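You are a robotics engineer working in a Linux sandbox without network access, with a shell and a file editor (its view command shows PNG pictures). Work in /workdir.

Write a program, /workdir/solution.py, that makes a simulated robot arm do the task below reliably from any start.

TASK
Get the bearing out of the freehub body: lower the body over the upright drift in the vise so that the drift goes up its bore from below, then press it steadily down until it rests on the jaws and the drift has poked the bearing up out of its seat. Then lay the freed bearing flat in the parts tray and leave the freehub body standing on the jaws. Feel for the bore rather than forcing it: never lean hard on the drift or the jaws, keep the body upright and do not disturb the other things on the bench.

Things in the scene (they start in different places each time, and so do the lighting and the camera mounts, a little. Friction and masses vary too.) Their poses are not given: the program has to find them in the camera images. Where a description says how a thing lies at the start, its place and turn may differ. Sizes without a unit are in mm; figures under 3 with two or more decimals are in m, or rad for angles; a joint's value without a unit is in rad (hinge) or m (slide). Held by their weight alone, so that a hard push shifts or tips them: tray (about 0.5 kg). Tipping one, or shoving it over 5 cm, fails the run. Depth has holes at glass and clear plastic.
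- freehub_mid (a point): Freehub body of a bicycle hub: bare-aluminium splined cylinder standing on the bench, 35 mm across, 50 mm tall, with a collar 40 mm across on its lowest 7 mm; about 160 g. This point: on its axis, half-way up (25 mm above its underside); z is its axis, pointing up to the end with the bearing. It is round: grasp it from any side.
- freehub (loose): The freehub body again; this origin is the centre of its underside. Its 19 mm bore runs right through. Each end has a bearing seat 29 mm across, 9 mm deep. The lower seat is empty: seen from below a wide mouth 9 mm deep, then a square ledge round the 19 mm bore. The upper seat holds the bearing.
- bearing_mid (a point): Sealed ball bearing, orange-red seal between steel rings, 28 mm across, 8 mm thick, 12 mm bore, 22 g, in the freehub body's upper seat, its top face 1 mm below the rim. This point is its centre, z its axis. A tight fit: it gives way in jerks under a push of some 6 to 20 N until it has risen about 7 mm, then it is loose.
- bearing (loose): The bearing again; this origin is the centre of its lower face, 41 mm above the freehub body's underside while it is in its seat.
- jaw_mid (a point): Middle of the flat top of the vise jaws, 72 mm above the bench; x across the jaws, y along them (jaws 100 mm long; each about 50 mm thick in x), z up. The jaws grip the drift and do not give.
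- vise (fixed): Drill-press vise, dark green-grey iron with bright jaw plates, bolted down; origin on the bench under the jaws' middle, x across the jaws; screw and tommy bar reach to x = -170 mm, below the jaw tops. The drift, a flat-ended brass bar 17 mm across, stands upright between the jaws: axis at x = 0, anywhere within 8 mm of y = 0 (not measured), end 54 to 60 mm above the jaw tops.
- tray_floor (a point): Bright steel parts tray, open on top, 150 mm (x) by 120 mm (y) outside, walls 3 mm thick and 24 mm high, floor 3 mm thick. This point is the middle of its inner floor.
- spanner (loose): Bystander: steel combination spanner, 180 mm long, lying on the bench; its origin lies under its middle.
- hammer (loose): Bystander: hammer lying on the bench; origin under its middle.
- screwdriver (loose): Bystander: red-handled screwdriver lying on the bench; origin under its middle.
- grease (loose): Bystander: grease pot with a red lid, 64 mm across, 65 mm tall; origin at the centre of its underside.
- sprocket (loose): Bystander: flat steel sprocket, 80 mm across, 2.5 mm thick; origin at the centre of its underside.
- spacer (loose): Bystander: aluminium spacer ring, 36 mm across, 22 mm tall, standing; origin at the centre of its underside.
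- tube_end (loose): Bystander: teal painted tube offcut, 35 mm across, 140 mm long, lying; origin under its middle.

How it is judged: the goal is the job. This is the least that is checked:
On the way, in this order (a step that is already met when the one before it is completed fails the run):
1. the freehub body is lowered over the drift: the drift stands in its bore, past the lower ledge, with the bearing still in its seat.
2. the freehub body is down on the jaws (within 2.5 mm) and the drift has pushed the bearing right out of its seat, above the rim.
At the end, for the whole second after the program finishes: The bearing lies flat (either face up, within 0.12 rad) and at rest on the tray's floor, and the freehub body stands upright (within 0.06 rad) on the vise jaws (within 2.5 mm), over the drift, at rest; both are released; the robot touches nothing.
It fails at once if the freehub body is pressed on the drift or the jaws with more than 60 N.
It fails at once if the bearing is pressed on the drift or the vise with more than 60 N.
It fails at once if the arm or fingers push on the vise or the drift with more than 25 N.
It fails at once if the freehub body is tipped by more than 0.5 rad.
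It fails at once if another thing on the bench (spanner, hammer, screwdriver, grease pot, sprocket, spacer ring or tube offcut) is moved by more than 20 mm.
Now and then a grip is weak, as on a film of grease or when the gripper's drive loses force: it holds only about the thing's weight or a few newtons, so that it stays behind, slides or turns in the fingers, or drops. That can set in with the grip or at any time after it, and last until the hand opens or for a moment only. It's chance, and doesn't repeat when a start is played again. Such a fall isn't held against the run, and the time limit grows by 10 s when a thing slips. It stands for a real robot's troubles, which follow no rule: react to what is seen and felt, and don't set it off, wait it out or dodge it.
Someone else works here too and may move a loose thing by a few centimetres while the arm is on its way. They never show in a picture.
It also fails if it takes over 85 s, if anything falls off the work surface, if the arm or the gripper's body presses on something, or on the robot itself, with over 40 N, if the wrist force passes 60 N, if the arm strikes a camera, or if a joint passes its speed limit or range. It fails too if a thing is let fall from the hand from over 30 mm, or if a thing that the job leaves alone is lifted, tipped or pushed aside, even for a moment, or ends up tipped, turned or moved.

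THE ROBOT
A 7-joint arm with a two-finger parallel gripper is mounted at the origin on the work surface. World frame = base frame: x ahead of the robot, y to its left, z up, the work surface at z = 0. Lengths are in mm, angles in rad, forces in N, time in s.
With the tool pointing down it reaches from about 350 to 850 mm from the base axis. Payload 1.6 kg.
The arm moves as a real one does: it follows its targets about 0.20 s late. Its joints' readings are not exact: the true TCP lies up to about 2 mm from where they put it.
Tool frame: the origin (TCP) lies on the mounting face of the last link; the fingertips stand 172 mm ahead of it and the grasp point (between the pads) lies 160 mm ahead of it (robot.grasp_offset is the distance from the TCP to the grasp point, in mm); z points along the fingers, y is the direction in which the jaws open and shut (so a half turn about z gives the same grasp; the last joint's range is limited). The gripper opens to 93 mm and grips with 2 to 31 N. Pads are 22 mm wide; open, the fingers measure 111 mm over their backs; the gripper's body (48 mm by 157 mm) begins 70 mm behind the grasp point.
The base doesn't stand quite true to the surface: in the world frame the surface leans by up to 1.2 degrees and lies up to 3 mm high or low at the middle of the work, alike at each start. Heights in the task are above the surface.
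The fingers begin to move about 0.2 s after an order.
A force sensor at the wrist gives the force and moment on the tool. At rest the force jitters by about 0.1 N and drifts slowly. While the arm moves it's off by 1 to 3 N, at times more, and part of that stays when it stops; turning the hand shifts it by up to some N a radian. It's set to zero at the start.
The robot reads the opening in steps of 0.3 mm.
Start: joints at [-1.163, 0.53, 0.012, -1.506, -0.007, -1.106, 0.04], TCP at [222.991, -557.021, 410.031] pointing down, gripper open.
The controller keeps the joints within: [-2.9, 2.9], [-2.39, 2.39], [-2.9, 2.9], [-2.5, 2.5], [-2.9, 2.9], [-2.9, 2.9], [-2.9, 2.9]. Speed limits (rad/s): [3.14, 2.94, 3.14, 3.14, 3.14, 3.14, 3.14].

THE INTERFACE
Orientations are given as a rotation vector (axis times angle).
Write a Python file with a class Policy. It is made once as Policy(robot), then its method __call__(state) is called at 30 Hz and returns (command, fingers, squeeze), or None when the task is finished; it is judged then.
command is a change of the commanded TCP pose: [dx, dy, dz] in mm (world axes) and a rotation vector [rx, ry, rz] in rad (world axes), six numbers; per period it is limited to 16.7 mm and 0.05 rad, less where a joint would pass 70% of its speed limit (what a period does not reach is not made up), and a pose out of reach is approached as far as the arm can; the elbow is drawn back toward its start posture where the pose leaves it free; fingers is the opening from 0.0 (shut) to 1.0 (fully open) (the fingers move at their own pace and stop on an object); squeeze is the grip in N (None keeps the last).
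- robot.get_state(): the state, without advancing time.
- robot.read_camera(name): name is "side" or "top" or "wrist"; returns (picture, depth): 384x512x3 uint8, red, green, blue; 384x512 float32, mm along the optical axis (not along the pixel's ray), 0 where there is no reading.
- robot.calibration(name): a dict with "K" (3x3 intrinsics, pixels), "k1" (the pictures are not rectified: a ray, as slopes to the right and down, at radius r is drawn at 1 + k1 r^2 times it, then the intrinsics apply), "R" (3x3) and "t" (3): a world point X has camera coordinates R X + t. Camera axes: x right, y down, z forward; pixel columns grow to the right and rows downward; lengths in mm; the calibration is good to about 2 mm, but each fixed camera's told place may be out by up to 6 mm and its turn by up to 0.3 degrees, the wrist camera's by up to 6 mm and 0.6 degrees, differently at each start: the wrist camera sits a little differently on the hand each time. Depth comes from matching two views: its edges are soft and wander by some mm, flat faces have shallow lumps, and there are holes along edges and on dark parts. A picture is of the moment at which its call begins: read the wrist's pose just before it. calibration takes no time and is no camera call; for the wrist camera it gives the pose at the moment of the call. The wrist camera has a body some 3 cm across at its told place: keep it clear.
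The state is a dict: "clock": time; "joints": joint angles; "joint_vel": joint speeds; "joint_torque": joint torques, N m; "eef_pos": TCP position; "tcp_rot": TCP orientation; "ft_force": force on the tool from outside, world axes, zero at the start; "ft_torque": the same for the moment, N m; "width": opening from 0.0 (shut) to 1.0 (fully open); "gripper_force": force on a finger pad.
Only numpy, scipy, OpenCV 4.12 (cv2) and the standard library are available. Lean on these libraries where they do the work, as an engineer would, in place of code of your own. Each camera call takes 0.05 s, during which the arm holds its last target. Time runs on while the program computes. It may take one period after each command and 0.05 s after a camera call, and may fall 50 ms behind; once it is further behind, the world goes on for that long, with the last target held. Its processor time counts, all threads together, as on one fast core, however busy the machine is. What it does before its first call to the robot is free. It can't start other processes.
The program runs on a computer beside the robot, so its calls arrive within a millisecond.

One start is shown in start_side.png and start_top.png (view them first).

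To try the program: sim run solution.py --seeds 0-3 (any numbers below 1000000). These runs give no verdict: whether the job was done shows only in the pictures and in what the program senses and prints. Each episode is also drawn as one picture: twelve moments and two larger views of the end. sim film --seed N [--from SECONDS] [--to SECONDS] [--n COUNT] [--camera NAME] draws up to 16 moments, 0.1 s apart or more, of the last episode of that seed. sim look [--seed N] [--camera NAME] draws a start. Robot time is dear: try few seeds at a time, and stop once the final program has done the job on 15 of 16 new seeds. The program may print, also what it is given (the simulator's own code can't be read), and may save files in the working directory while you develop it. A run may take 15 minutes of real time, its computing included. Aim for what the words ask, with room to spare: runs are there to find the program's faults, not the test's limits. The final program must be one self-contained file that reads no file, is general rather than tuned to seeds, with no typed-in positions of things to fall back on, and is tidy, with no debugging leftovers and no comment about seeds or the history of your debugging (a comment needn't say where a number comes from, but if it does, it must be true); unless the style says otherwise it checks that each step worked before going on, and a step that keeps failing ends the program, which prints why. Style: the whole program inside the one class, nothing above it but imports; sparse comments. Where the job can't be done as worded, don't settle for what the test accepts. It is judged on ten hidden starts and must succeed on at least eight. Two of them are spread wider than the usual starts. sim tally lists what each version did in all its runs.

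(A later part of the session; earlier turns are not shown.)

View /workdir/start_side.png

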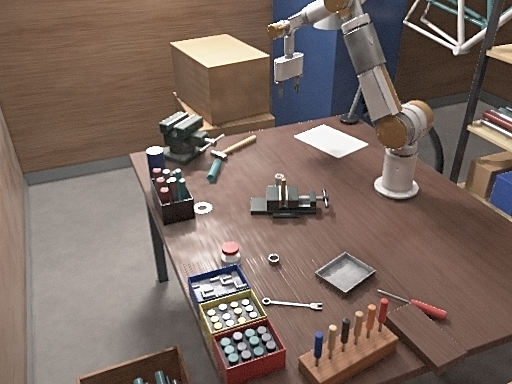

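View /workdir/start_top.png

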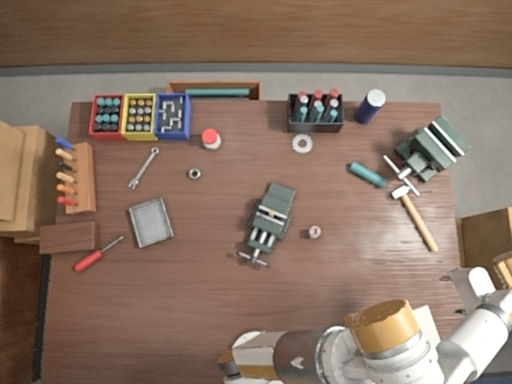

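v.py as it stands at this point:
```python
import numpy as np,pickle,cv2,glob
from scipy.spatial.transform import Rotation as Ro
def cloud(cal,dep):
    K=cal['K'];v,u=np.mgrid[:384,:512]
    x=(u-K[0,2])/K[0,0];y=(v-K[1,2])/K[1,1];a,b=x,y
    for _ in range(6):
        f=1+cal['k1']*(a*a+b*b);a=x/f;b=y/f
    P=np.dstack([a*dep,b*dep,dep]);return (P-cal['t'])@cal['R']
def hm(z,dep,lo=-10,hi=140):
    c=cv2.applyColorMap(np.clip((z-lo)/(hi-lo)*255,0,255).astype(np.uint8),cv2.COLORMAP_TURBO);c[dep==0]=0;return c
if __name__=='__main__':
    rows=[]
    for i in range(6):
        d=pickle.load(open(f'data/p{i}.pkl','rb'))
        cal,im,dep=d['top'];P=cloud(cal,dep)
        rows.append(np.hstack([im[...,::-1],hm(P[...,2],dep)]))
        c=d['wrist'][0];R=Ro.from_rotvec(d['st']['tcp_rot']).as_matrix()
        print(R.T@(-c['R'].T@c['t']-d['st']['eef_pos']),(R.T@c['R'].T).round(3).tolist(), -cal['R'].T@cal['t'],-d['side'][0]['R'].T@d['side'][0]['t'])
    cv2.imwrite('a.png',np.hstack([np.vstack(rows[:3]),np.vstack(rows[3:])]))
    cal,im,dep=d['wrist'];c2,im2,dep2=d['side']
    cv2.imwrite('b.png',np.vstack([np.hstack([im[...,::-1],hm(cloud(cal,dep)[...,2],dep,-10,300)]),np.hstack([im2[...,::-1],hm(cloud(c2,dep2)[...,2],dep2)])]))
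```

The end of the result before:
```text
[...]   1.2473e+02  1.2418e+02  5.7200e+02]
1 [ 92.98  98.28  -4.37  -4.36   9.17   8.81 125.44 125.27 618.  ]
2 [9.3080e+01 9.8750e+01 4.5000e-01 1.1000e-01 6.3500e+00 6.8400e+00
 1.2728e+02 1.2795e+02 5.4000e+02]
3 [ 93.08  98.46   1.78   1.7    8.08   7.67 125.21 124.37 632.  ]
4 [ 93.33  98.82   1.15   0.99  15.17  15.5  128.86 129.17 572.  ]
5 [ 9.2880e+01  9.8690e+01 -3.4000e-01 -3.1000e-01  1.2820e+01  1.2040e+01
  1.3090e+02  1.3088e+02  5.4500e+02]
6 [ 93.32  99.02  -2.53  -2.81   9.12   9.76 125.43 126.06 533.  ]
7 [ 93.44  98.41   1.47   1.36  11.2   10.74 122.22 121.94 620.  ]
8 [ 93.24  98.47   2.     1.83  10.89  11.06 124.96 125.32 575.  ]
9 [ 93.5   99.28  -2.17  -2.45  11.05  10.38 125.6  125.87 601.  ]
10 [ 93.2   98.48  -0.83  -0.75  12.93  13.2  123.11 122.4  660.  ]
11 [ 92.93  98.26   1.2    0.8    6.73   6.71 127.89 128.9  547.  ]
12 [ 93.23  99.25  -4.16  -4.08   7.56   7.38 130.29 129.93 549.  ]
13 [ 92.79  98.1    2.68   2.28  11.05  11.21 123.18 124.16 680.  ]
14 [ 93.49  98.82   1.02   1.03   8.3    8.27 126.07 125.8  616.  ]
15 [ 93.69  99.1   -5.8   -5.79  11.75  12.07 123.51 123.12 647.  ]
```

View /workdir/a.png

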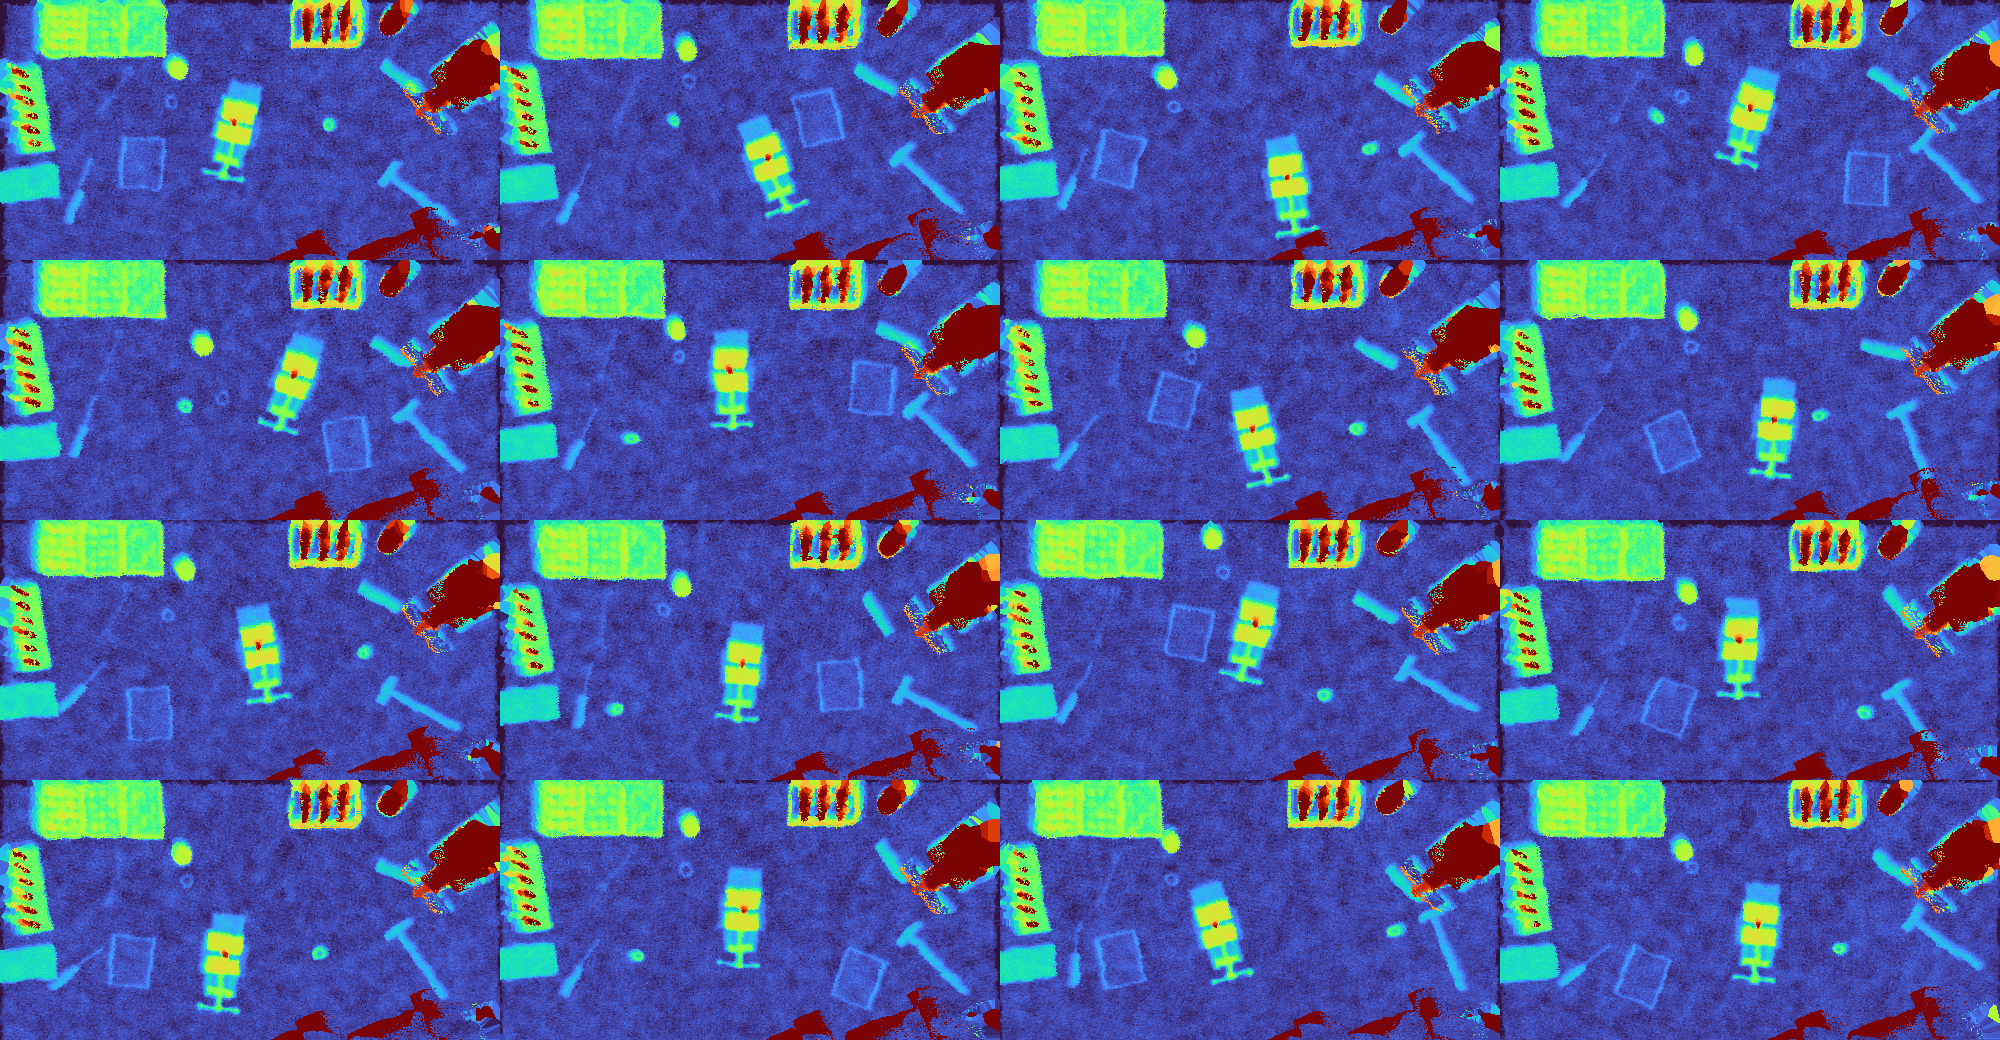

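```bash
cd /workdir; cat > base.py <<'E'
import cv2
import numpy as np
from scipy import ndimage
from scipy.optimize import least_squares
from scipy.spatial.transform import Rotation


class Policy:
    DT = 1 / 30
    TIP = 172.0
    PAD_FRONT, PAD_ROOT = 11.0, 126.5
    CELL = 3.0

    def __init__(self, robot):
        self.robot = robot
        self.rays = {}
        self.axes, self.origin = np.eye(3), np.zeros(3)
        self.camera_shift = np.zeros(3)
        self.fingers, self.squeeze = 1.0, 31.0
        self.steps = self.run()

    def __call__(self, state):
        self.state = state
        try:
            return next(self.steps), self.fingers, self.squeeze
        except StopIteration:
            return None

    def pose(self, state=None):
        state = state or self.state
        rot = self.axes.T @ Rotation.from_rotvec(state["tcp_rot"]).as_matrix()
        return (state["eef_pos"] - self.origin) @ self.axes + self.TIP * rot[:, 2], rot

    def force(self):
        return self.state["ft_force"] @ self.axes

    @staticmethod
    def down(yaw):
        c, s = np.cos(yaw), np.sin(yaw)
        return np.array([[c, s, 0], [s, -c, 0], [0, 0, -1.0]])

    def command(self, tip, rot=None):
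        rot = self.rot if rot is None else rot
        shift = tip - self.tip - self.TIP * (rot[:, 2] - self.rot[:, 2])
        turn = Rotation.from_matrix(rot @ self.rot.T).as_rotvec()
        self.tip, self.rot = np.array(tip, float), rot
        return np.r_[self.axes @ shift, self.axes @ turn]

    def wait(self, seconds):
        for _ in range(round(seconds / self.DT)):
            yield np.zeros(6)

    def move(self, tip, rot=None, speed=350.0):
        start, rot0 = self.tip, self.rot
        turn = Rotation.from_matrix((rot0 if rot is None else rot) @ rot0.T).as_rotvec()
        way = np.linalg.norm(tip - start)
        time = max(1.57 * way / speed, 1.57 * np.linalg.norm(turn) / 1.2, np.sqrt(way / 200))
        count = int(time / self.DT) + 1
        for s in (1 - np.cos(np.pi * np.arange(1, count + 1) / count)) / 2:
            yield self.command(start + s * (tip - start), Rotation.from_rotvec(s * turn).as_matrix() @ rot0)

    def cloud(self, name):
        pose = self.pose(self.robot.get_state())
        cal = self.robot.calibration(name)
        picture, depth = self.robot.read_camera(name)
        if name not in self.rays:
            v, u = np.indices(depth.shape, dtype=np.float32)
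            flat = cv2.undistortPoints(np.dstack([u, v]).reshape(-1, 1, 2), cal["K"], np.array([cal["k1"], 0, 0, 0]))
            self.rays[name] = np.dstack([flat.reshape(*depth.shape, 2), np.ones_like(u)])
        eye = (-cal["t"] @ cal["R"] - self.origin) @ self.axes
        if name == "wrist":
            eye = eye + pose[1] @ self.camera_shift
        rays = self.rays[name] @ (cal["R"] @ self.axes).astype(np.float32)
        points = eye.astype(np.float32) + rays * np.where(depth > 0, depth, np.nan)[..., None]
        return picture, points, eye, rays

    def level(self):
        normals = []
        for name in ("side", "top"):
            points = self.cloud(name)[1][::3, ::3].reshape(-1, 3)
            points = points[(abs(points[:, 2]) < 30) & (np.hypot(points[:, 0], points[:, 1]) < 900)]
            rows = np.c_[points[:, :2], np.ones(len(points))]
            keep = np.ones(len(points), bool)
            for band in (10, 6, 4, 4):
                plane = np.linalg.lstsq(rows[keep], points[keep, 2], rcond=None)[0]
                keep = abs(points[:, 2] - rows @ plane) < band
            normals.append(plane)
        slope = np.mean(normals, 0)[:2]
        centre = points[keep].mean(0)
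        self.axes = Rotation.from_rotvec([slope[1], -slope[0], 0]).as_matrix()
        self.origin = np.array([0, 0, centre[2] - slope @ centre[:2]])
        print(np.round(normals,4))

    @staticmethod
    def mode(values, width=0.7):
        counts, edges = np.histogram(values, np.arange(values.min() - 1, values.max() + 1, 0.1))
        peak = edges[ndimage.gaussian_filter1d(counts * 1.0, width * 5).argmax()]
        for _ in range(3):
            peak = values[abs(values - peak) < width].mean()
        return float(peak)

    def calibrate_wrist(self):
        tip, rot = self.pose()
        points = np.vstack([self.cloud("wrist")[1][192:].reshape(-1, 3) for _ in range(2)])
        x, y, z = ((points - tip) @ rot + [0, 0, self.TIP]).T
        near = (abs(x) < 25) & (abs(y) < 70) & (z > 100) & (z < 175)
        x, y, z = x[near], y[near], z[near]
        found = []
        for side in (1, -1):
            own = side * y > 0
            pad = self.mode(y[own & (z > 138) & (z < 158)])
            shank = self.mode(y[own & (z > 103) & (z < 118)])
            front = self.mode(x[own & (abs(side * (y - shank) - 2.7) < 1.2) & (z > 115) & (z < 150)])
            root = self.mode(z[own & (abs(y - (pad + shank) / 2) < 0.7) & (x < front - 3) & (abs(z - self.PAD_ROOT) < 10)])
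            found.append([front, pad, root])
        self.camera_shift = [self.PAD_FRONT, 0, self.PAD_ROOT] - np.mean(found, 0)

    def height_map(self, points, corner, shape, cell):
        points = points.reshape(-1, 3)
        points = points[np.isfinite(points[:, 2])]
        i, j = np.rint((points[:, :2] - corner) / cell).astype(int).T
        inside = (i >= 0) & (i < shape[0]) & (j >= 0) & (j < shape[1]) & (points[:, 2] < 200)
        heights = np.full(shape, -np.inf, np.float32)
        np.maximum.at(heights, (i[inside], j[inside]), points[inside, 2])
        unseen = np.isinf(heights)
        nearest = ndimage.distance_transform_edt(unseen, return_distances=False, return_indices=True)
        return heights[tuple(nearest)], unseen
E
cat > s.py <<'E'
from v import *
from base import *
import time
class Rb:
    def __init__(s,d):s.d=d
    def get_state(s):return s.d['st']
    def calibration(s,n):return s.d[n][0]
    def read_camera(s,n):return s.d[n][1:]
def match(H,draw,angles,half,cell):
    u,v=np.mgrid[-half:half+1,-half:half+1]*cell
    best=(-9,)
    for a in angles:
        c,s=np.cos(a),np.sin(a)
        T=draw(c*u+s*v,c*v-s*u).astype(np.float32)
        sc=cv2.matchTemplate(cv2.copyMakeBorder(H,half,half,half,half,cv2.BORDER_REPLICATE),T,cv2.TM_CCOEFF_NORMED)
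        k=np.unravel_index(sc.argmax(),sc.shape)
        if sc[k]>best[0]:best=(sc[k],k,a)
    return best
if __name__=='__main__':
  Policy.run=lambda s:0
  for i in range(16):
    d=pickle.load(open(f'data/p{i}.pkl','rb'));p=Policy(Rb(d));p.state=d['st'];p.level();p.calibrate_wrist()
    im,P,_,_=p.cloud('top');corner=np.array([200,-660]);t=time.time()
    H,un=p.height_map(P,corner,(230,440),3.)
    def rim(x,y):return np.exp(-(np.maximum(abs(x)-73.5,abs(y)-58.5)/5)**2)
    b=match(np.clip(H,-5,20),rim,np.arange(0,np.pi,.1),32,3.)
    print(i,p.camera_shift.round(1),'tray',b[0],corner+3*np.array(b[1]),b[2],time.time()-t)
    n,lab,st,ce=cv2.connectedComponentsWithStats((H>30).astype(np.uint8))
    for k in range(1,n):
        if 30<st[k,4]<500:
            c=corner+3*ce[k][::-1];m=(np.linalg.norm(P[...,:2]-c,axis=2)<14)&(P[...,2]>25)
            print('    ',c.round(),st[k,2:],np.percentile(H[lab==k],80).round(),im[m].mean(0).round() if m.any() else 0)
E
python3 s.py
```

```text
[[-1.52000e-02 -1.01000e-02  1.28979e+01]
 [-1.89000e-02 -1.18000e-02  1.32084e+01]]
0 [-0.2  0.2  2.1] tray 0.58391386 [461 324] 3.1 0.13321900367736816
     [ 576. -234.] [ 12  14 107] 46.0 [176. 152. 150.]
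     [ 700. -463.] [ 40  43 333] 72.0 [114. 155. 155.]
     [747. 221.] [ 25  25 398] 64.0 [254. 153. 149.]
     [ 869. -422.] [ 29  15 320] 159.0 [170. 174. 173.]
[[-1.9000e-02 -5.5000e-03  6.5620e+00]
 [-1.7700e-02 -3.0000e-03  4.2453e+00]]
1 [2.  4.4 1.2] tray 0.660357 [ 599 -201] 0.2 0.1203622817993164
     [589. 230.] [12 12 96] 45.0 [189. 157. 154.]
     [ 702. -381.] [ 30  18 174] 36.0 [144. 197. 198.]
     [ 737. -327.] [13 10 51] 34.0 [148. 193. 193.]
     [805. 193.] [ 22  26 405] 65.0 [254. 122. 118.]
     [ 867. -413.] [ 26  17 325] 161.0 [186. 192. 188.]
[[-1.2800e-02 -5.0000e-03  3.6331e+00]
 [-1.7300e-02 -6.2000e-03  8.2440e+00]]
2 [ 4.4 -0.4 -1. ] tray 0.6455659 [476 396] 2.9000000000000004 0.12433791160583496
     [ 505. -356.] [ 15  12 127] 45.0 [163. 142. 137.]
     [ 605. -575.] [ 7 10 36] 45.0 [83. 66. 57.]
     [ 685. -468.] [11  9 44] 96.0 [155. 144. 137.]
     [720. 254.] [ 23  25 389] 66.0 [234. 127. 123.]
     [ 872. -420.] [ 28  14 255] 161.0 [214. 216. 213.]
[[-2.12000e-02 -4.70000e-03  4.18440e+00]
 [-2.01000e-02 -7.90000e-03  1.21246e+01]]
3 [ 3.1 -1.8  1.7] tray 0.6928669 [ 416 -348] 3.1 0.12973690032958984
     [600. 281.] [ 14  14 136] 47.0 [195. 171. 169.]
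     [789. 171.] [ 20  26 375] 66.0 [249. 109. 106.]
     [ 869. -420.] [ 25  16 286] 162.0 [210. 211. 209.]
[[-1.3100e-02 -3.5000e-03  5.1886e+00]
 [-1.7600e-02 -7.7000e-03  8.7893e+00]]
4 [-4.4 -1.1 -2.5] tray 0.6040916 [ 398 -288] 0.2 0.12647747993469238
     [512. 196.] [ 14  13 122] 45.0 [193. 164. 161.]
     [699. 144.] [ 22  23 391] 64.0 [253. 118. 115.]
     [ 693. -493.] [15 11 54] 42.0 [134. 119. 114.]
     [ 867. -421.] [ 27  17 342] 161.0 [176. 181. 179.]
[[-1.9300e-02 -6.7000e-03  6.7267e+00]
 [-1.8600e-02 -6.5000e-03  1.0109e+00]]
5 [-1.4  0.3 -4.4] tray 0.62483746 [ 566 -363] 3.0 0.10469675064086914
     [416. 357.] [ 17  11 136] 48.0 [182. 153. 152.]
     [ 661. -474.] [13 17 45] 97.0 [162. 163. 166.]
     [ 717. -447.] [ 47  28 325] 39.0 [133. 175. 177.]
     [744. 223.] [ 20  24 335] 67.0 [238. 112. 110.]
     [ 868. -418.] [ 27  16 327] 161.0 [192. 189. 191.]
[[-1.80000e-02 -7.70000e-03  1.36019e+01]
 [-1.80000e-02 -8.80000e-03  1.11574e+01]]
6 [1.6 2.5 0.8] tray 0.6240854 [527 228] 2.9000000000000004 0.1595008373260498
     [ 445. -317.] [ 14  13 137] 48.0 [200. 172. 168.]
     [ 583. -586.] [13 16 42] 37.0 [159. 139. 130.]
     [ 663. -380.] [ 38  25 261] 35.0 [137. 188. 186.]
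     [ 681. -507.] [ 9  8 36] 49.0 [135. 123. 118.]
     [723. 167.] [ 22  23 391] 64.0 [254. 120. 116.]
     [ 868. -427.] [ 33  18 384] 160.0 [214. 220. 214.]
[[-1.38000e-02 -7.30000e-03  1.09612e+01]
 [-1.52000e-02 -1.00000e-02  9.23640e+00]]
7 [ 0.  -1.5  4.4] tray 0.6449366 [407 234] 0.4 0.15025591850280762
     [ 484. -204.] [ 14  12 106] 45.0 [157. 135. 131.]
     [ 591. -580.] [ 7  8 31] 42.0 [143. 128. 122.]
     [ 691. -349.] [11  9 47] 34.0 [122. 161. 160.]
     [775. 191.] [ 21  25 382] 66.0 [248. 122. 117.]
     [ 868. -418.] [ 31  16 354] 161.0 [176. 177. 174.]
[[-1.84000e-02 -2.00000e-03  1.72600e-01]
 [-1.71000e-02 -8.40000e-03  1.07063e+01]]
8 [-0.  -2.   1.4] tray 0.59585947 [371 303] 0.1 0.13201427459716797
     [ 555. -341.] [ 14  13 132] 46.0 [180. 158. 153.]
     [ 717. -384.] [ 40  27 356] 37.0 [117. 168. 168.]
     [805. 198.] [ 23  25 392] 63.0 [228. 109. 105.]
     [ 871. -415.] [ 28  14 289] 161.0 [182. 182. 179.]
[[-1.6700e-02 -6.7000e-03  7.2998e+00]
 [-1.3400e-02 -8.1000e-03  9.0089e+00]]
9 [0.3 2.2 0.8] tray 0.62208074 [ 455 -267] 0.1 0.10381531715393066
     [383. 403.] [ 15  13 141] 47.0 [176. 147. 143.]
     [ 668. -376.] [ 27  42 258] 36.0 [127. 178. 180.]
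     [755. 207.] [ 21  26 378] 64.0 [254. 148. 146.]
     [ 867. -418.] [ 29  18 371] 160.0 [207. 210. 211.]
[[-1.76000e-02 -8.40000e-03  1.19058e+01]
 [-1.47000e-02 -4.30000e-03  4.60540e+00]]
10 [-2.1  0.8  3.8] tray 0.654644 [614 186] 2.9000000000000004 0.147691011428833
     [ 427. -220.] [ 14  12 119] 45.0 [187. 166. 162.]
     [ 571. -541.] [20 16 65] 98.0 [218. 218. 213.]
     [ 583. -580.] [13 14 56] 42.0 [216. 213. 207.]
     [ 686. -364.] [ 41  27 232] 36.0 [126. 177. 178.]
     [ 667. -472.] [16 13 44] 95.0 [219. 220. 215.]
     [ 684. -501.] [ 9  9 37] 44.0 [131. 130. 124.]
     [ 868. -416.] [ 31  17 371] 160.0 [239. 242. 238.]
     [878. 114.] [ 19   9 125] 68.0 [197.  97.  94.]
[[-1.4500e-02 -4.0000e-03  5.1712e+00]
 [-2.0400e-02 -7.2000e-03  8.7838e+00]]
11 [ 4.3 -1.2 -1.9] tray 0.5753548 [392 243] 2.8000000000000003 0.14929509162902832
     [ 374. -339.] [ 15  13 117] 46.0 [214. 187. 180.]
     [ 692. -485.] [ 9  8 39] 40.0 [139. 128. 120.]
     [734. 191.] [ 22  24 370] 63.0 [214. 102.  98.]
     [ 866. -424.] [ 34  19 424] 159.0 [205. 206. 200.]
[[-1.7800e-02 -4.1000e-03  5.3554e+00]
 [-2.0900e-02 -2.6000e-03  7.1730e+00]]
12 [ 3.5  4.2 -3.5] tray 0.672691 [407 360] 3.0 0.13791632652282715
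     [ 432. -206.] [ 16  14 132] 45.0 [181. 155. 152.]
     [ 563. -549.] [19 13 48] 97.0 [239. 236. 236.]
     [ 690. -396.] [11 12 55] 35.0 [128. 180. 179.]
     [731. 208.] [ 21  24 382] 66.0 [242. 119. 115.]
     [ 868. -418.] [ 31  17 370] 159.0 [172. 175. 175.]
[[-2.21000e-02 -5.40000e-03  1.19497e+01]
 [-1.32000e-02 -5.40000e-03  1.27429e+01]]
13 [-0.1 -2.7  2.8] tray 0.6428968 [ 356 -324] 2.8000000000000003 0.11999630928039551
     [423. 340.] [ 14  10 113] 48.0 [195. 174. 167.]
     [817. 183.] [ 21  26 396] 68.0 [248. 116. 112.]
     [ 870. -416.] [ 29  15 310] 164.0 [221. 227. 224.]
[[-1.4300e-02 -5.3000e-03  1.6247e+00]
 [-1.7400e-02 -7.8000e-03  5.4699e+00]]
14 [ 2.7 -1.   0.6] tray 0.6591768 [413 393] 0.2 0.12620854377746582
     [ 500. -432.] [ 17  13 150] 47.0 [179. 154. 151.]
     [ 687. -500.] [11 11 42] 41.0 [155. 143. 138.]
     [ 871. -414.] [ 30  14 308] 161.0 [255. 255. 255.]
[[-1.8000e-02 -5.6000e-03  8.8316e+00]
 [-1.9800e-02 -5.5000e-03  9.1890e+00]]
15 [-0.9  5.8  3.2] tray 0.644458 [362 324] 2.8000000000000003 0.12008213996887207
     [ 445. -267.] [ 14  11 100] 47.0 [190. 168. 163.]
     [741. 204.] [ 21  22 345] 64.0 [238. 120. 116.]
     [ 869. -418.] [ 27  15 308] 160.0 [255. 255. 255.]
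```

```bash
cd /workdir; cat > ex.py <<'E'
import pickle,os
import numpy as np, cv2
import base
def match(H,draw,angles,half,cell):
    u,v=np.mgrid[-half:half+1,-half:half+1]*cell
    best=(-9,)
    for a in angles:
        c,s=np.cos(a),np.sin(a)
        T=draw(c*u+s*v,c*v-s*u).astype(np.float32)
        sc=cv2.matchTemplate(cv2.copyMakeBorder(H,half,half,half,half,cv2.BORDER_REPLICATE),T,cv2.TM_CCOEFF_NORMED)
        k=np.unravel_index(sc.argmax(),sc.shape)
        if sc[k]>best[0]:best=(sc[k],k,a)
    return best
class Policy(base.Policy):
    def run(p):
        p.level();p.calibrate_wrist();p.tip,p.rot=p.pose()
        im,P,_,_=p.cloud('top');corner=np.array([200,-660])
        H,un=p.height_map(P,corner,(230,440),3.)
        b=match(np.clip(H,-5,20),lambda x,y:np.exp(-(np.maximum(abs(x)-73.5,abs(y)-58.5)/5)**2),np.arange(0,np.pi,.1),32,3.)
        tray=corner+3*np.array(b[1])
        b=match(np.clip(H,0,130),lambda x,y:np.where(np.hypot(x,y)<9,125,np.where((abs(y)<50)&(abs(x)<60),72,np.where((abs(y)<45)&(abs(x)<115),25,0))),np.arange(0,np.pi,.2),30,3.)
        drift=corner+3*np.array(b[1]);print(b,drift)
        n,lab,st,ce=cv2.connectedComponentsWithStats((H>30).astype(np.uint8))
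        hub=[corner+3*ce[k][::-1] for k in range(1,n) if 85<st[k,4]<170 and 42<np.percentile(H[lab==k],80)<52][0]
        D={'shift':p.camera_shift};log=[]
        def snap(n):
            D[n]=(p.pose(),)+p.cloud('wrist');print(n,round(p.state['clock'],2),(p.pose()[0]-p.tip).round(2),p.force().round(2),p.state['ft_torque'].round(3),p.state['joints'].round(2))
        def rec(g):
            for c in g:
                log.append(np.r_[p.state['clock'],p.tip,p.pose()[0],p.force(),p.state['ft_torque'],p.state['width']]);yield c
        R=p.down(0)
        def go(xy,z,n):
            yield from rec(p.move(np.r_[xy,z],R));yield from rec(p.wait(.6));snap(n)
        yield from go(drift,240,'d240')
        yield from go(drift,180,'d180')
        yield from go(drift,145,'d145');snap('d145b')
        yield from go(drift,115,'d115')
        yield from go(drift,170,'d170')
        yield from go(tray,170,'t170')
        yield from go(tray,80,'t80')
        p.fingers=.3
        yield from go(tray,12,'t12')
        f0=p.force()
        while (p.force()-f0)[2]<4 and p.tip[2]>-8: yield from rec([p.command(p.tip-[0,0,.15])])
        yield from rec(p.wait(.7));snap('touch')
        for k in range(3):
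            if p.force()[2]>22:break
            yield from rec([p.command(p.tip-[0,0,.3])]);yield from rec(p.wait(.5));snap('touch%d'%k)
        p.fingers=1
        yield from go(tray,170,'t170b')
        yield from go(hub,170,'h170')
        yield from go(hub,100,'h100')
        yield from go(hub,62,'h62')
        yield from go(hub,11,'h11')
        p.fingers=0;yield from rec(p.wait(1.5));snap('hg');print(p.state['width']*93,p.state['gripper_force'])
        yield from go(hub,60,'hl')
        yield from go(hub,11.5,'hd')
        p.fingers=1;yield from rec(p.wait(1.5))
        D['log']=np.array(log)
        pickle.dump(D,open('data/e%d.pkl'%round(drift[0]),'wb'))
E
sim run ex.py --seeds 0-1; ls data pics
```

```text
seed 0: stopped at 0.00 s: the program stopped with an error, or used up its computing time (0.0 s)
  peaks (forces smoothed over 0.04 s; joint_speed as a share of its limit): {'wrist_N': 0.0, 'joint_speed': 0.0}
  printed:
    Traceback (most recent call last):
      File "/workdir/ex.py", line 3, in <module>
        import base
    ModuleNotFoundError: No module named 'base'
seed 1: stopped at 0.00 s: the program stopped with an error, or used up its computing time (0.0 s)
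  peaks (forces smoothed over 0.04 s; joint_speed as a share of its limit): {'wrist_N': 0.0, 'joint_speed': 0.0}
  printed:
    Traceback (most recent call last):
      File "/workdir/ex.py", line 3, in <module>
        import base
    ModuleNotFoundError: No module named 'base'
2 run
data:
p0.pkl
p1.pkl
p10.pkl
p11.pkl
p12.pkl
p13.pkl
p14.pkl
p15.pkl
p2.pkl
p3.pkl
p4.pkl
p5.pkl
p6.pkl
p7.pkl
p8.pkl
p9.pkl

pics:
```

```bash
cd /workdir; (cat base.py; echo 'Base=Policy'; sed 's/^import base//; s/base.Policy/Base/' ex.py) > exr.py; sim run exr.py --seeds 0-1; ls data pics
```

```text
seed 0: stopped at 33.14 s: the program stopped with an error, or used up its computing time (33.14 s, 0.11 s of it while the program computed)
  peaks (forces smoothed over 0.04 s; joint_speed as a share of its limit): {'wrist_N': 19.27, 'joint_speed': 0.22}
  printed:
    Traceback (most recent call last):
      File "/workdir/exr.py", line 25, in __call__
        return next(self.steps), self.fingers, self.squeeze
               ~~~~^^^^^^^^^^^^
      File "/workdir/exr.py", line 188, in run
        pickle.dump(D,open('data/e%d.pkl'%round(drift[0]),'wb'))
        ~~~~~~~~~~~^^^^^^^^^^^^^^^^^^^^^^^^^^^^^^^^^^^^^^^^^^^^^
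    OSError: [Errno 27] File too large
    [[-2.12000e-02 -4.70000e-03  4.18440e+00]
     [-2.00000e-02 -7.90000e-03  1.21277e+01]]
    (np.float32(0.904019), (np.int64(142), np.int64(218)), np.float64(2.8000000000000003)) [626  -6]
    d240 4.06 [ 0.05 -0.44  0.32] [-2.51 -0.89 -0.08] [-0.027  0.079  0.026] [-0.12  0.56  0.23 -1.44 -0.14 -1.18  0.14]
    d180 5.28 [-0.17 -0.21  0.34] [-2.53 -1.07 -0.05] [-0.029  0.092  0.018] [-0.06  0.63  0.15 -1.5  -0.11 -1.05  0.11]
    d145 6.36 [-0.22 -0.19  0.49] [-2.31 -0.92 -0.18] [-0.023  0.059  0.02 ] [-0.04  0.67  0.1  -1.52 -0.08 -0.97  0.09]
    d145b 6.36 [-0.22 -0.19  0.49] [-2.31 -0.92 -0.18] [-0.023  0.059  0.02 ] [-0.04  0.67  0.1  -1.52 -0.08 -0.97  0.09]
    d115 7.46 [-0.29 -0.19  0.44] [-2.57 -0.86  0.06] [-0.032  0.072  0.016] [-0.02  0.71  0.07 -1.54 -0.07 -0.91  0.08]
    d170 8.64 [ 0.03 -0.19 -0.03] [-2.61 -1.1  -0.  ] [-0.028  0.082  0.036] [-0.01  0.65  0.06 -1.49 -0.05 -1.03  0.07]
    t170 11.12 [0.36 0.16 0.24] [-2.4  -0.97 -0.05] [-0.024  0.079  0.021] [-0.62  0.52 -0.04 -1.73  0.   -0.91 -0.65]
    t80 12.47 [ 0.09 -0.85  1.03] [-2.59 -0.78  0.24] [-0.025  0.077  0.015] [-0.62  0.64 -0.04 -1.8   0.01 -0.71 -0.66]
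    t12 13.72 [ 0.58 -0.3   0.97] [-2.89 -0.99  0.06] [-0.02   0.075  0.024] [-0.62  0.76 -0.04 -1.83  0.02 -0.57 -0.67]
    touch 17.27 [ 0.2  -0.21  1.16] [-2.88  0.86 10.31] [ 0.334  0.157 -0.01 ] [-0.61  0.78 -0.05 -1.83  0.03 -0.55 -0.68]
    touch0 17.86 [ 0.22 -0.25  1.45] [-2.83  1.15 13.11] [0.385 0.145 0.005] [-0.61  0.78 -0.05 -1.83  0.04 -0.55 -0.68]
    touch1 18.44 [ 0.22 -0.23  1.71] [-3.24  1.81 16.05] [0.531 0.253 0.006] [-0.61  0.78 -0.05 -1.83  0.04 -0.55 -0.68]
    touch2 19.02 [ 0.22 -0.25  1.99] [-3.77  2.38 18.8 ] [ 0.671  0.334 -0.007] [-0.61  0.78 -0.05 -1.83  0.04 -0.55 -0.68]
    t170b 20.61 [ 0.09  0.24 -0.72] [-2.2  -0.96 -0.03] [-0.033  0.058  0.036] [-0.6   0.52 -0.06 -1.72  0.02 -0.91 -0.66]
    h170 24.19 [ 0.12 -0.3   0.32] [-2.4  -0.95 -0.08] [-0.042  0.053  0.01 ] [ 0.43  0.71  0.06 -1.37 -0.04 -1.08  0.5 ]
    h100 25.44 [ 0.35 -0.07  0.83] [-2.41 -0.83 -0.04] [-0.015  0.072  0.028] [ 0.44  0.79  0.05 -1.43 -0.04 -0.95  0.5 ]
    h62 26.56 [ 0.24 -0.17  0.38] [-2.48 -0.61 -0.11] [-0.027  0.065  0.025] [ 0.44  0.84  0.04 -1.45 -0.04 -0.88  0.5 ]
    h11 27.74 [ 0.36 -0.19  0.61] [-2.39 -0.9   0.01] [-0.029  0.064  0.031] [ 0.44  0.9   0.04 -1.47 -0.04 -0.79  0.5 ]
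    hg 29.29 [ 0.23 -0.18  0.48] [-3.   -0.92  5.47] [0.013 0.209 0.032] [ 0.45  0.9   0.04 -1.47 -0.04 -0.79  0.49]
    34.41458914396052 30.999766099089356
    hl 30.44 [-0.04 -0.27 -0.24] [-2.21 -0.86 -2.21] [-0.02   0.06   0.019] [ 0.44  0.84  0.04 -1.45 -0.03 -0.88  0.49]
    hd 31.59 [ 0.41 -0.05  0.67] [-2.23 -0.73 -2.35] [-0.02   0.061  0.022] [ 0.45  0.9   0.04 -1.47 -0.03 -0.79  0.49]
seed 1: stopped at 0.25 s: the program stopped with an error, or used up its computing time (0.25 s)
  peaks (forces smoothed over 0.04 s; joint_speed as a share of its limit): {'wrist_N': 0.01, 'joint_speed': 0.0}
  printed:
    Traceback (most recent call last):
      File "/workdir/exr.py", line 25, in __call__
        return next(self.steps), self.fingers, self.squeeze
               ~~~~^^^^^^^^^^^^
      File "/workdir/exr.py", line 152, in run
        hub=[corner+3*ce[k][::-1] for k in range(1,n) if 85<st[k,4]<170 and 42<np.percentile(H[lab==k],80)<52][0]
            ~~~~~~~~~~~~~~~~~~~~~~~~~~~~~~~~~~~~~~~~~~~~~~~~~~~~~~~~~~~~~~~~~~~~~~~~~~~~~~~~~~~~~~~~~~~~~~~~~~^^^
    IndexError: list index out of range
    [[-1.9000e-02 -5.5000e-03  6.5620e+00]
     [-1.7900e-02 -2.9000e-03  4.2945e+00]]
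    (np.float32(0.90331537), (np.int64(92), np.int64(204)), np.float64(0.4)) [476 -48]
seed 0 drawn, picture: /workdir/pics/film_20_0.png
2 run
data:
e626.pkl
p0.pkl
p1.pkl
p10.pkl
p11.pkl
p12.pkl
p13.pkl
p14.pkl
p15.pkl
p2.pkl
p3.pkl
p4.pkl
p5.pkl
p6.pkl
p7.pkl
p8.pkl
p9.pkl

pics:
film_20_0.png
```

```bash
cd /workdir; ls -la data/e626.pkl; rm data/e626.pkl; python3 - <<'E'
s=open('ex.py').read()
s=s.replace("D[n]=(p.pose(),)+p.cloud('wrist');print(n,","pickle.dump((p.pose(),)+p.cloud('wrist'),open('data/e%d_%s.pkl'%(drift[0],n),'wb'));print(n,p.pose()[0].round(1),")
s=s.replace("85<st[k,4]<170","60<st[k,4]<170")
open('ex.py','w').write(s)
E
(cat base.py; echo 'Base=Policy'; sed 's/^import base//; s/base.Policy/Base/' ex.py) > exr.py; sim run exr.py --seeds 1-2; ls data pics
```

```text
-rw-r--r-- 1 agent agent 67108864 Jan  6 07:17 data/e626.pkl
seed 1: ran (30.36 s, 0.06 s of it while the program computed)
  peaks (forces smoothed over 0.04 s; joint_speed as a share of its limit): {'wrist_N': 14.87, 'joint_speed': 0.21}
  printed:
    [[-1.9000e-02 -5.5000e-03  6.5620e+00]
     [-1.7900e-02 -2.9000e-03  4.2945e+00]]
    (np.float32(0.90331537), (np.int64(92), np.int64(204)), np.float64(0.4)) [476 -48]
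    d240 [476.  -48.4 240.3] 3.48 [ 0.02 -0.44  0.25] [0.81 1.7  0.02] [ 0.013 -0.021  0.042] [-0.21  0.31  0.2  -1.86 -0.08 -0.99  0.03]
    d180 [475.9 -48.2 180.4] 4.69 [-0.09 -0.19  0.42] [ 0.51  1.63 -0.11] [ 0.009 -0.012  0.025] [-0.12  0.4   0.09 -1.92 -0.06 -0.84  0.  ]
    d145 [475.8 -48.2 145.5] 5.78 [-0.16 -0.17  0.47] [0.34 1.85 0.18] [ 0.016 -0.009  0.027] [-0.08  0.46  0.03 -1.95 -0.03 -0.75 -0.03]
    d145b [475.8 -48.2 145.5] 5.78 [-0.16 -0.17  0.47] [0.34 1.85 0.18] [ 0.016 -0.009  0.027] [-0.08  0.46  0.03 -1.95 -0.03 -0.75 -0.03]
    d115 [475.7 -48.2 115.5] 6.88 [-0.29 -0.19  0.55] [0.77 1.92 0.09] [ 0.012 -0.015  0.032] [-0.05  0.51 -0.   -1.96 -0.01 -0.68 -0.05]
    d170 [476.  -48.2 170. ] 8.06 [ 0.02 -0.2  -0.04] [0.62 1.83 0.23] [ 0.013 -0.017  0.034] [-0.03  0.44 -0.03 -1.91  0.01 -0.82 -0.06]
    t170 [ 599.1 -200.8  170.6] 9.71 [0.07 0.2  0.57] [0.67 1.9  0.07] [ 0.012 -0.015  0.029] [-0.3   0.67  0.02 -1.47 -0.03 -1.02 -0.27]
    t80 [ 599.4 -201.4   81.1] 11.06 [ 0.42 -0.36  1.05] [0.76 1.69 0.04] [ 0.011 -0.004  0.028] [-0.29  0.78  0.01 -1.54 -0.03 -0.84 -0.27]
    t12 [ 599.6 -201.4   13. ] 12.31 [ 0.55 -0.35  1.01] [0.69 1.72 0.08] [ 0.005 -0.013  0.032] [-0.29  0.87  0.01 -1.56 -0.03 -0.72 -0.27]
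    touch [ 599.2 -201.2    8.1] 14.19 [ 0.16 -0.24  1.19] [-0.87  3.03  8.39] [0.212 0.263 0.014] [-0.29  0.88  0.01 -1.56 -0.02 -0.71 -0.27]
    touch0 [ 599.2 -201.2    8. ] 14.78 [ 0.16 -0.2   1.41] [-1.01  3.33 10.27] [0.272 0.315 0.016] [-0.29  0.88  0.01 -1.56 -0.02 -0.71 -0.27]
    touch1 [ 599.1 -201.2    8. ] 15.36 [ 0.12 -0.22  1.68] [-1.38  3.65 12.61] [0.329 0.36  0.014] [-0.29  0.88  0.01 -1.56 -0.02 -0.71 -0.27]
    touch2 [ 599.2 -201.2    8. ] 15.94 [ 0.18 -0.22  1.99] [-1.8   3.89 14.75] [0.391 0.472 0.009] [-0.29  0.88  0.01 -1.56 -0.02 -0.71 -0.27]
    t170b [ 598.9 -201.1  169.2] 17.52 [-0.14 -0.1  -0.78] [0.88 1.76 0.04] [ 0.016 -0.017  0.036] [-0.3   0.67  0.02 -1.47 -0.02 -1.02 -0.27]
    h170 [586.7 227.5 170.3] 20.11 [ 0.21 -0.55  0.33] [ 0.56  1.63 -0.07] [0.01  0.001 0.024] [ 0.38  0.67  0.04 -1.48 -0.02 -1.02  0.42]
    h100 [586.9 227.9 100.9] 21.36 [ 0.37 -0.09  0.91] [ 0.75  1.79 -0.09] [ 0.02  -0.022  0.031] [ 0.39  0.75  0.03 -1.53 -0.02 -0.88  0.42]
    h62 [586.8 227.9  62.4] 22.48 [ 0.22 -0.14  0.4 ] [0.78 1.85 0.11] [ 0.019 -0.01   0.027] [ 0.39  0.8   0.02 -1.55 -0.02 -0.81  0.42]
    h11 [586.9 227.8  11.7] 23.66 [ 0.33 -0.18  0.68] [0.78 1.44 0.15] [ 0.008 -0.012  0.031] [ 0.39  0.87  0.02 -1.57 -0.02 -0.72  0.42]
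    hg [586.8 227.6  11.5] 25.21 [ 0.27 -0.38  0.49] [-0.11  1.01  5.94] [-0.138  0.125  0.019] [ 0.39  0.87  0.02 -1.57 -0.01 -0.72  0.41]
    35.3364084960309 38.677792606278004
    hl [586.4 228.   59.7] 26.36 [-0.16 -0.01 -0.26] [ 0.89  1.72 -2.34] [ 0.017 -0.005  0.025] [ 0.39  0.8   0.02 -1.55 -0.01 -0.8   0.41]
    hd [587.  227.9  12.2] 27.51 [ 0.47 -0.11  0.72] [ 0.87  1.62 -1.95] [ 0.018 -0.004  0.029] [ 0.39  0.87  0.01 -1.57 -0.01 -0.72  0.41]
seed 2: ran (34.11 s, 0.07 s of it while the program computed)
  peaks (forces smoothed over 0.04 s; joint_speed as a share of its limit): {'wrist_N': 13.85, 'joint_speed': 0.23}; upsets: ['tray was moved 19 mm at 9.6 s']
  printed:
    [[-1.2800e-02 -5.0000e-03  3.6331e+00]
     [-1.7300e-02 -6.1000e-03  8.2724e+00]]
    (np.float32(0.9071033), (np.int64(74), np.int64(184)), np.float64(0.2)) [ 422 -108]
    d240 [ 422.  -108.4  240.2] 3.16 [-0.03 -0.44  0.22] [0.04 0.45 0.1 ] [-0.001 -0.008 -0.002] [-0.34  0.23  0.18 -1.97 -0.06 -0.97 -0.13]
    d180 [ 421.8 -108.2  180.4] 4.38 [-0.16 -0.17  0.41] [0.   0.55 0.22] [-0.002 -0.003 -0.003] [-0.25  0.32  0.07 -2.03 -0.04 -0.8  -0.15]
    d145 [ 421.8 -108.1  145.4] 5.46 [-0.21 -0.1   0.44] [ 0.    0.62 -0.01] [-0.     0.001 -0.006] [-0.2   0.39  0.01 -2.05 -0.02 -0.71 -0.18]
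    d145b [ 421.8 -108.1  145.4] 5.46 [-0.21 -0.1   0.44] [ 0.    0.62 -0.01] [-0.     0.001 -0.006] [-0.2   0.39  0.01 -2.05 -0.02 -0.71 -0.18]
    d115 [ 421.7 -108.1  115.5] 6.56 [-0.35 -0.06  0.51] [ 0.09  0.4  -0.04] [-0.003 -0.004 -0.007] [-0.17  0.45 -0.03 -2.07  0.01 -0.63 -0.2 ]
    d170 [ 422.  -108.2  169.9] 7.74 [-0.03 -0.18 -0.06] [-0.2   0.58 -0.13] [-0.012 -0.002  0.001] [-0.15  0.36 -0.06 -2.01  0.02 -0.78 -0.22]
    t170 [476.1 395.6 170.4] 10.69 [ 0.15 -0.44  0.36] [0.16 0.5  0.18] [ 0.012 -0.005  0.005] [ 0.69  0.64  0.06 -1.52 -0.03 -1.01  0.75]
    t80 [476.3 395.9  81. ] 12.04 [ 0.33 -0.05  1.04] [0.02 0.31 0.1 ] [-0.005 -0.002  0.009] [ 0.7   0.75  0.03 -1.58 -0.02 -0.82  0.74]
    t12 [476.2 396.   13. ] 13.29 [ 0.25 -0.04  1.  ] [-0.03  0.58  0.26] [-0.    -0.002 -0.005] [ 0.71  0.85  0.02 -1.61 -0.02 -0.7   0.74]
    touch [476.1 395.8   2.1] 16.51 [ 0.13 -0.17  1.17] [-2.67 -0.42  8.53] [-0.231  0.497 -0.001] [ 0.72  0.87  0.01 -1.61 -0.01 -0.68  0.73]
    touch0 [476.3 395.9   2.1] 17.09 [ 0.27 -0.12  1.47] [-2.94 -0.63 10.08] [-0.25   0.537 -0.025] [ 0.72  0.87  0.01 -1.61 -0.   -0.68  0.73]
    touch1 [476.3 395.9   2. ] 17.68 [ 0.29 -0.11  1.74] [-3.61 -0.86 12.27] [-0.314  0.676 -0.022] [ 0.72  0.87  0.01 -1.61 -0.   -0.68  0.73]
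    touch2 [476.6 396.    2. ] 18.26 [0.58 0.03 2.04] [-3.36 -0.79 13.63] [-0.308  0.658 -0.032] [ 0.72  0.87  0.01 -1.6  -0.   -0.68  0.73]
    t170b [475.9 395.7 169.3] 19.84 [-0.09 -0.35 -0.7 ] [-0.08  0.53 -0.02] [ 0.008 -0.01  -0.008] [ 0.71  0.64  0.02 -1.51 -0.01 -1.01  0.73]
    h170 [ 505.  -353.7  170.2] 23.86 [ 0.23 -0.02  0.24] [-0.28  0.5   0.31] [ 0.011 -0.007 -0.011] [-0.55  0.64 -0.03 -1.51  0.   -1.   -0.58]
    h100 [ 505.  -353.9  100.5] 25.11 [ 0.22 -0.24  0.52] [-0.03  0.48  0.02] [-0.006 -0.007 -0.013] [-0.56  0.72 -0.02 -1.57 -0.   -0.86 -0.57]
    h62 [ 504.9 -353.9   62.4] 26.23 [ 0.2  -0.24  0.38] [-0.06  0.5   0.32] [-0.007 -0.003  0.007] [-0.56  0.77 -0.01 -1.6  -0.   -0.78 -0.57]
    h11 [ 505.  -353.9   11.6] 27.41 [ 0.26 -0.24  0.59] [-0.18  0.5   0.07] [ 0.001 -0.009  0.008] [-0.56  0.84 -0.01 -1.61 -0.01 -0.69 -0.57]
    hg [ 505.  -354.    11.4] 28.96 [ 0.21 -0.32  0.43] [-0.56  1.11  5.53] [ 0.129  0.071 -0.017] [-0.57  0.84 -0.01 -1.61 -0.01 -0.69 -0.56]
    35.3364084960309 30.99994236665225
    hl [ 504.6 -353.8   59.7] 30.11 [-0.12 -0.13 -0.3 ] [-0.33  0.4  -2.13] [-0.007 -0.022 -0.006] [-0.57  0.77 -0.01 -1.6  -0.01 -0.78 -0.56]
    hd [ 505.1 -353.9   12.1] 31.26 [ 0.37 -0.19  0.63] [-0.13  0.43 -2.01] [-0.    -0.023 -0.016] [-0.57  0.84 -0.01 -1.62 -0.01 -0.69 -0.56]
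seed 1 drawn, picture: /workdir/pics/film_22_1.png
seed 2 drawn, picture: /workdir/pics/film_22_2.png
2 run
data:
e422.pkl
e422_d115.pkl
e422_d145.pkl
e422_d145b.pkl
e422_d170.pkl
e422_d180.pkl
e422_d240.pkl
e422_h100.pkl
e422_h11.pkl
e422_h170.pkl
e422_h62.pkl
e422_hd.pkl
e422_hg.pkl
e422_hl.pkl
e422_t12.pkl
e422_t170.pkl
e422_t170b.pkl
e422_t80.pkl
e422_touch.pkl
e422_touch0.pkl
e422_touch1.pkl
e422_touch2.pkl
e476.pkl
e476_d115.pkl
e476_d145.pkl
e476_d145b.pkl
e476_d170.pkl
e476_d180.pkl
e476_d240.pkl
e476_h100.pkl
e476_h11.pkl
e476_h170.pkl
e476_h62.pkl
e476_hd.pkl
e476_hg.pkl
e476_hl.pkl
e476_t12.pkl
e476_t170.pkl
e476_t170b.pkl
e476_t80.pkl
e476_touch.pkl
e476_touch0.pkl
e476_touch1.pkl
e476_touch2.pkl
p0.pkl
p1.pkl
p10.pkl
p11.pkl
p12.pkl
p13.pkl
p14.pkl
p15.pkl
p2.pkl
p3.pkl
p4.pkl
p5.pkl
p6.pkl
p7.pkl
p8.pkl
p9.pkl

pics:
film_20_0.png
film_22_1.png
film_22_2.png
```

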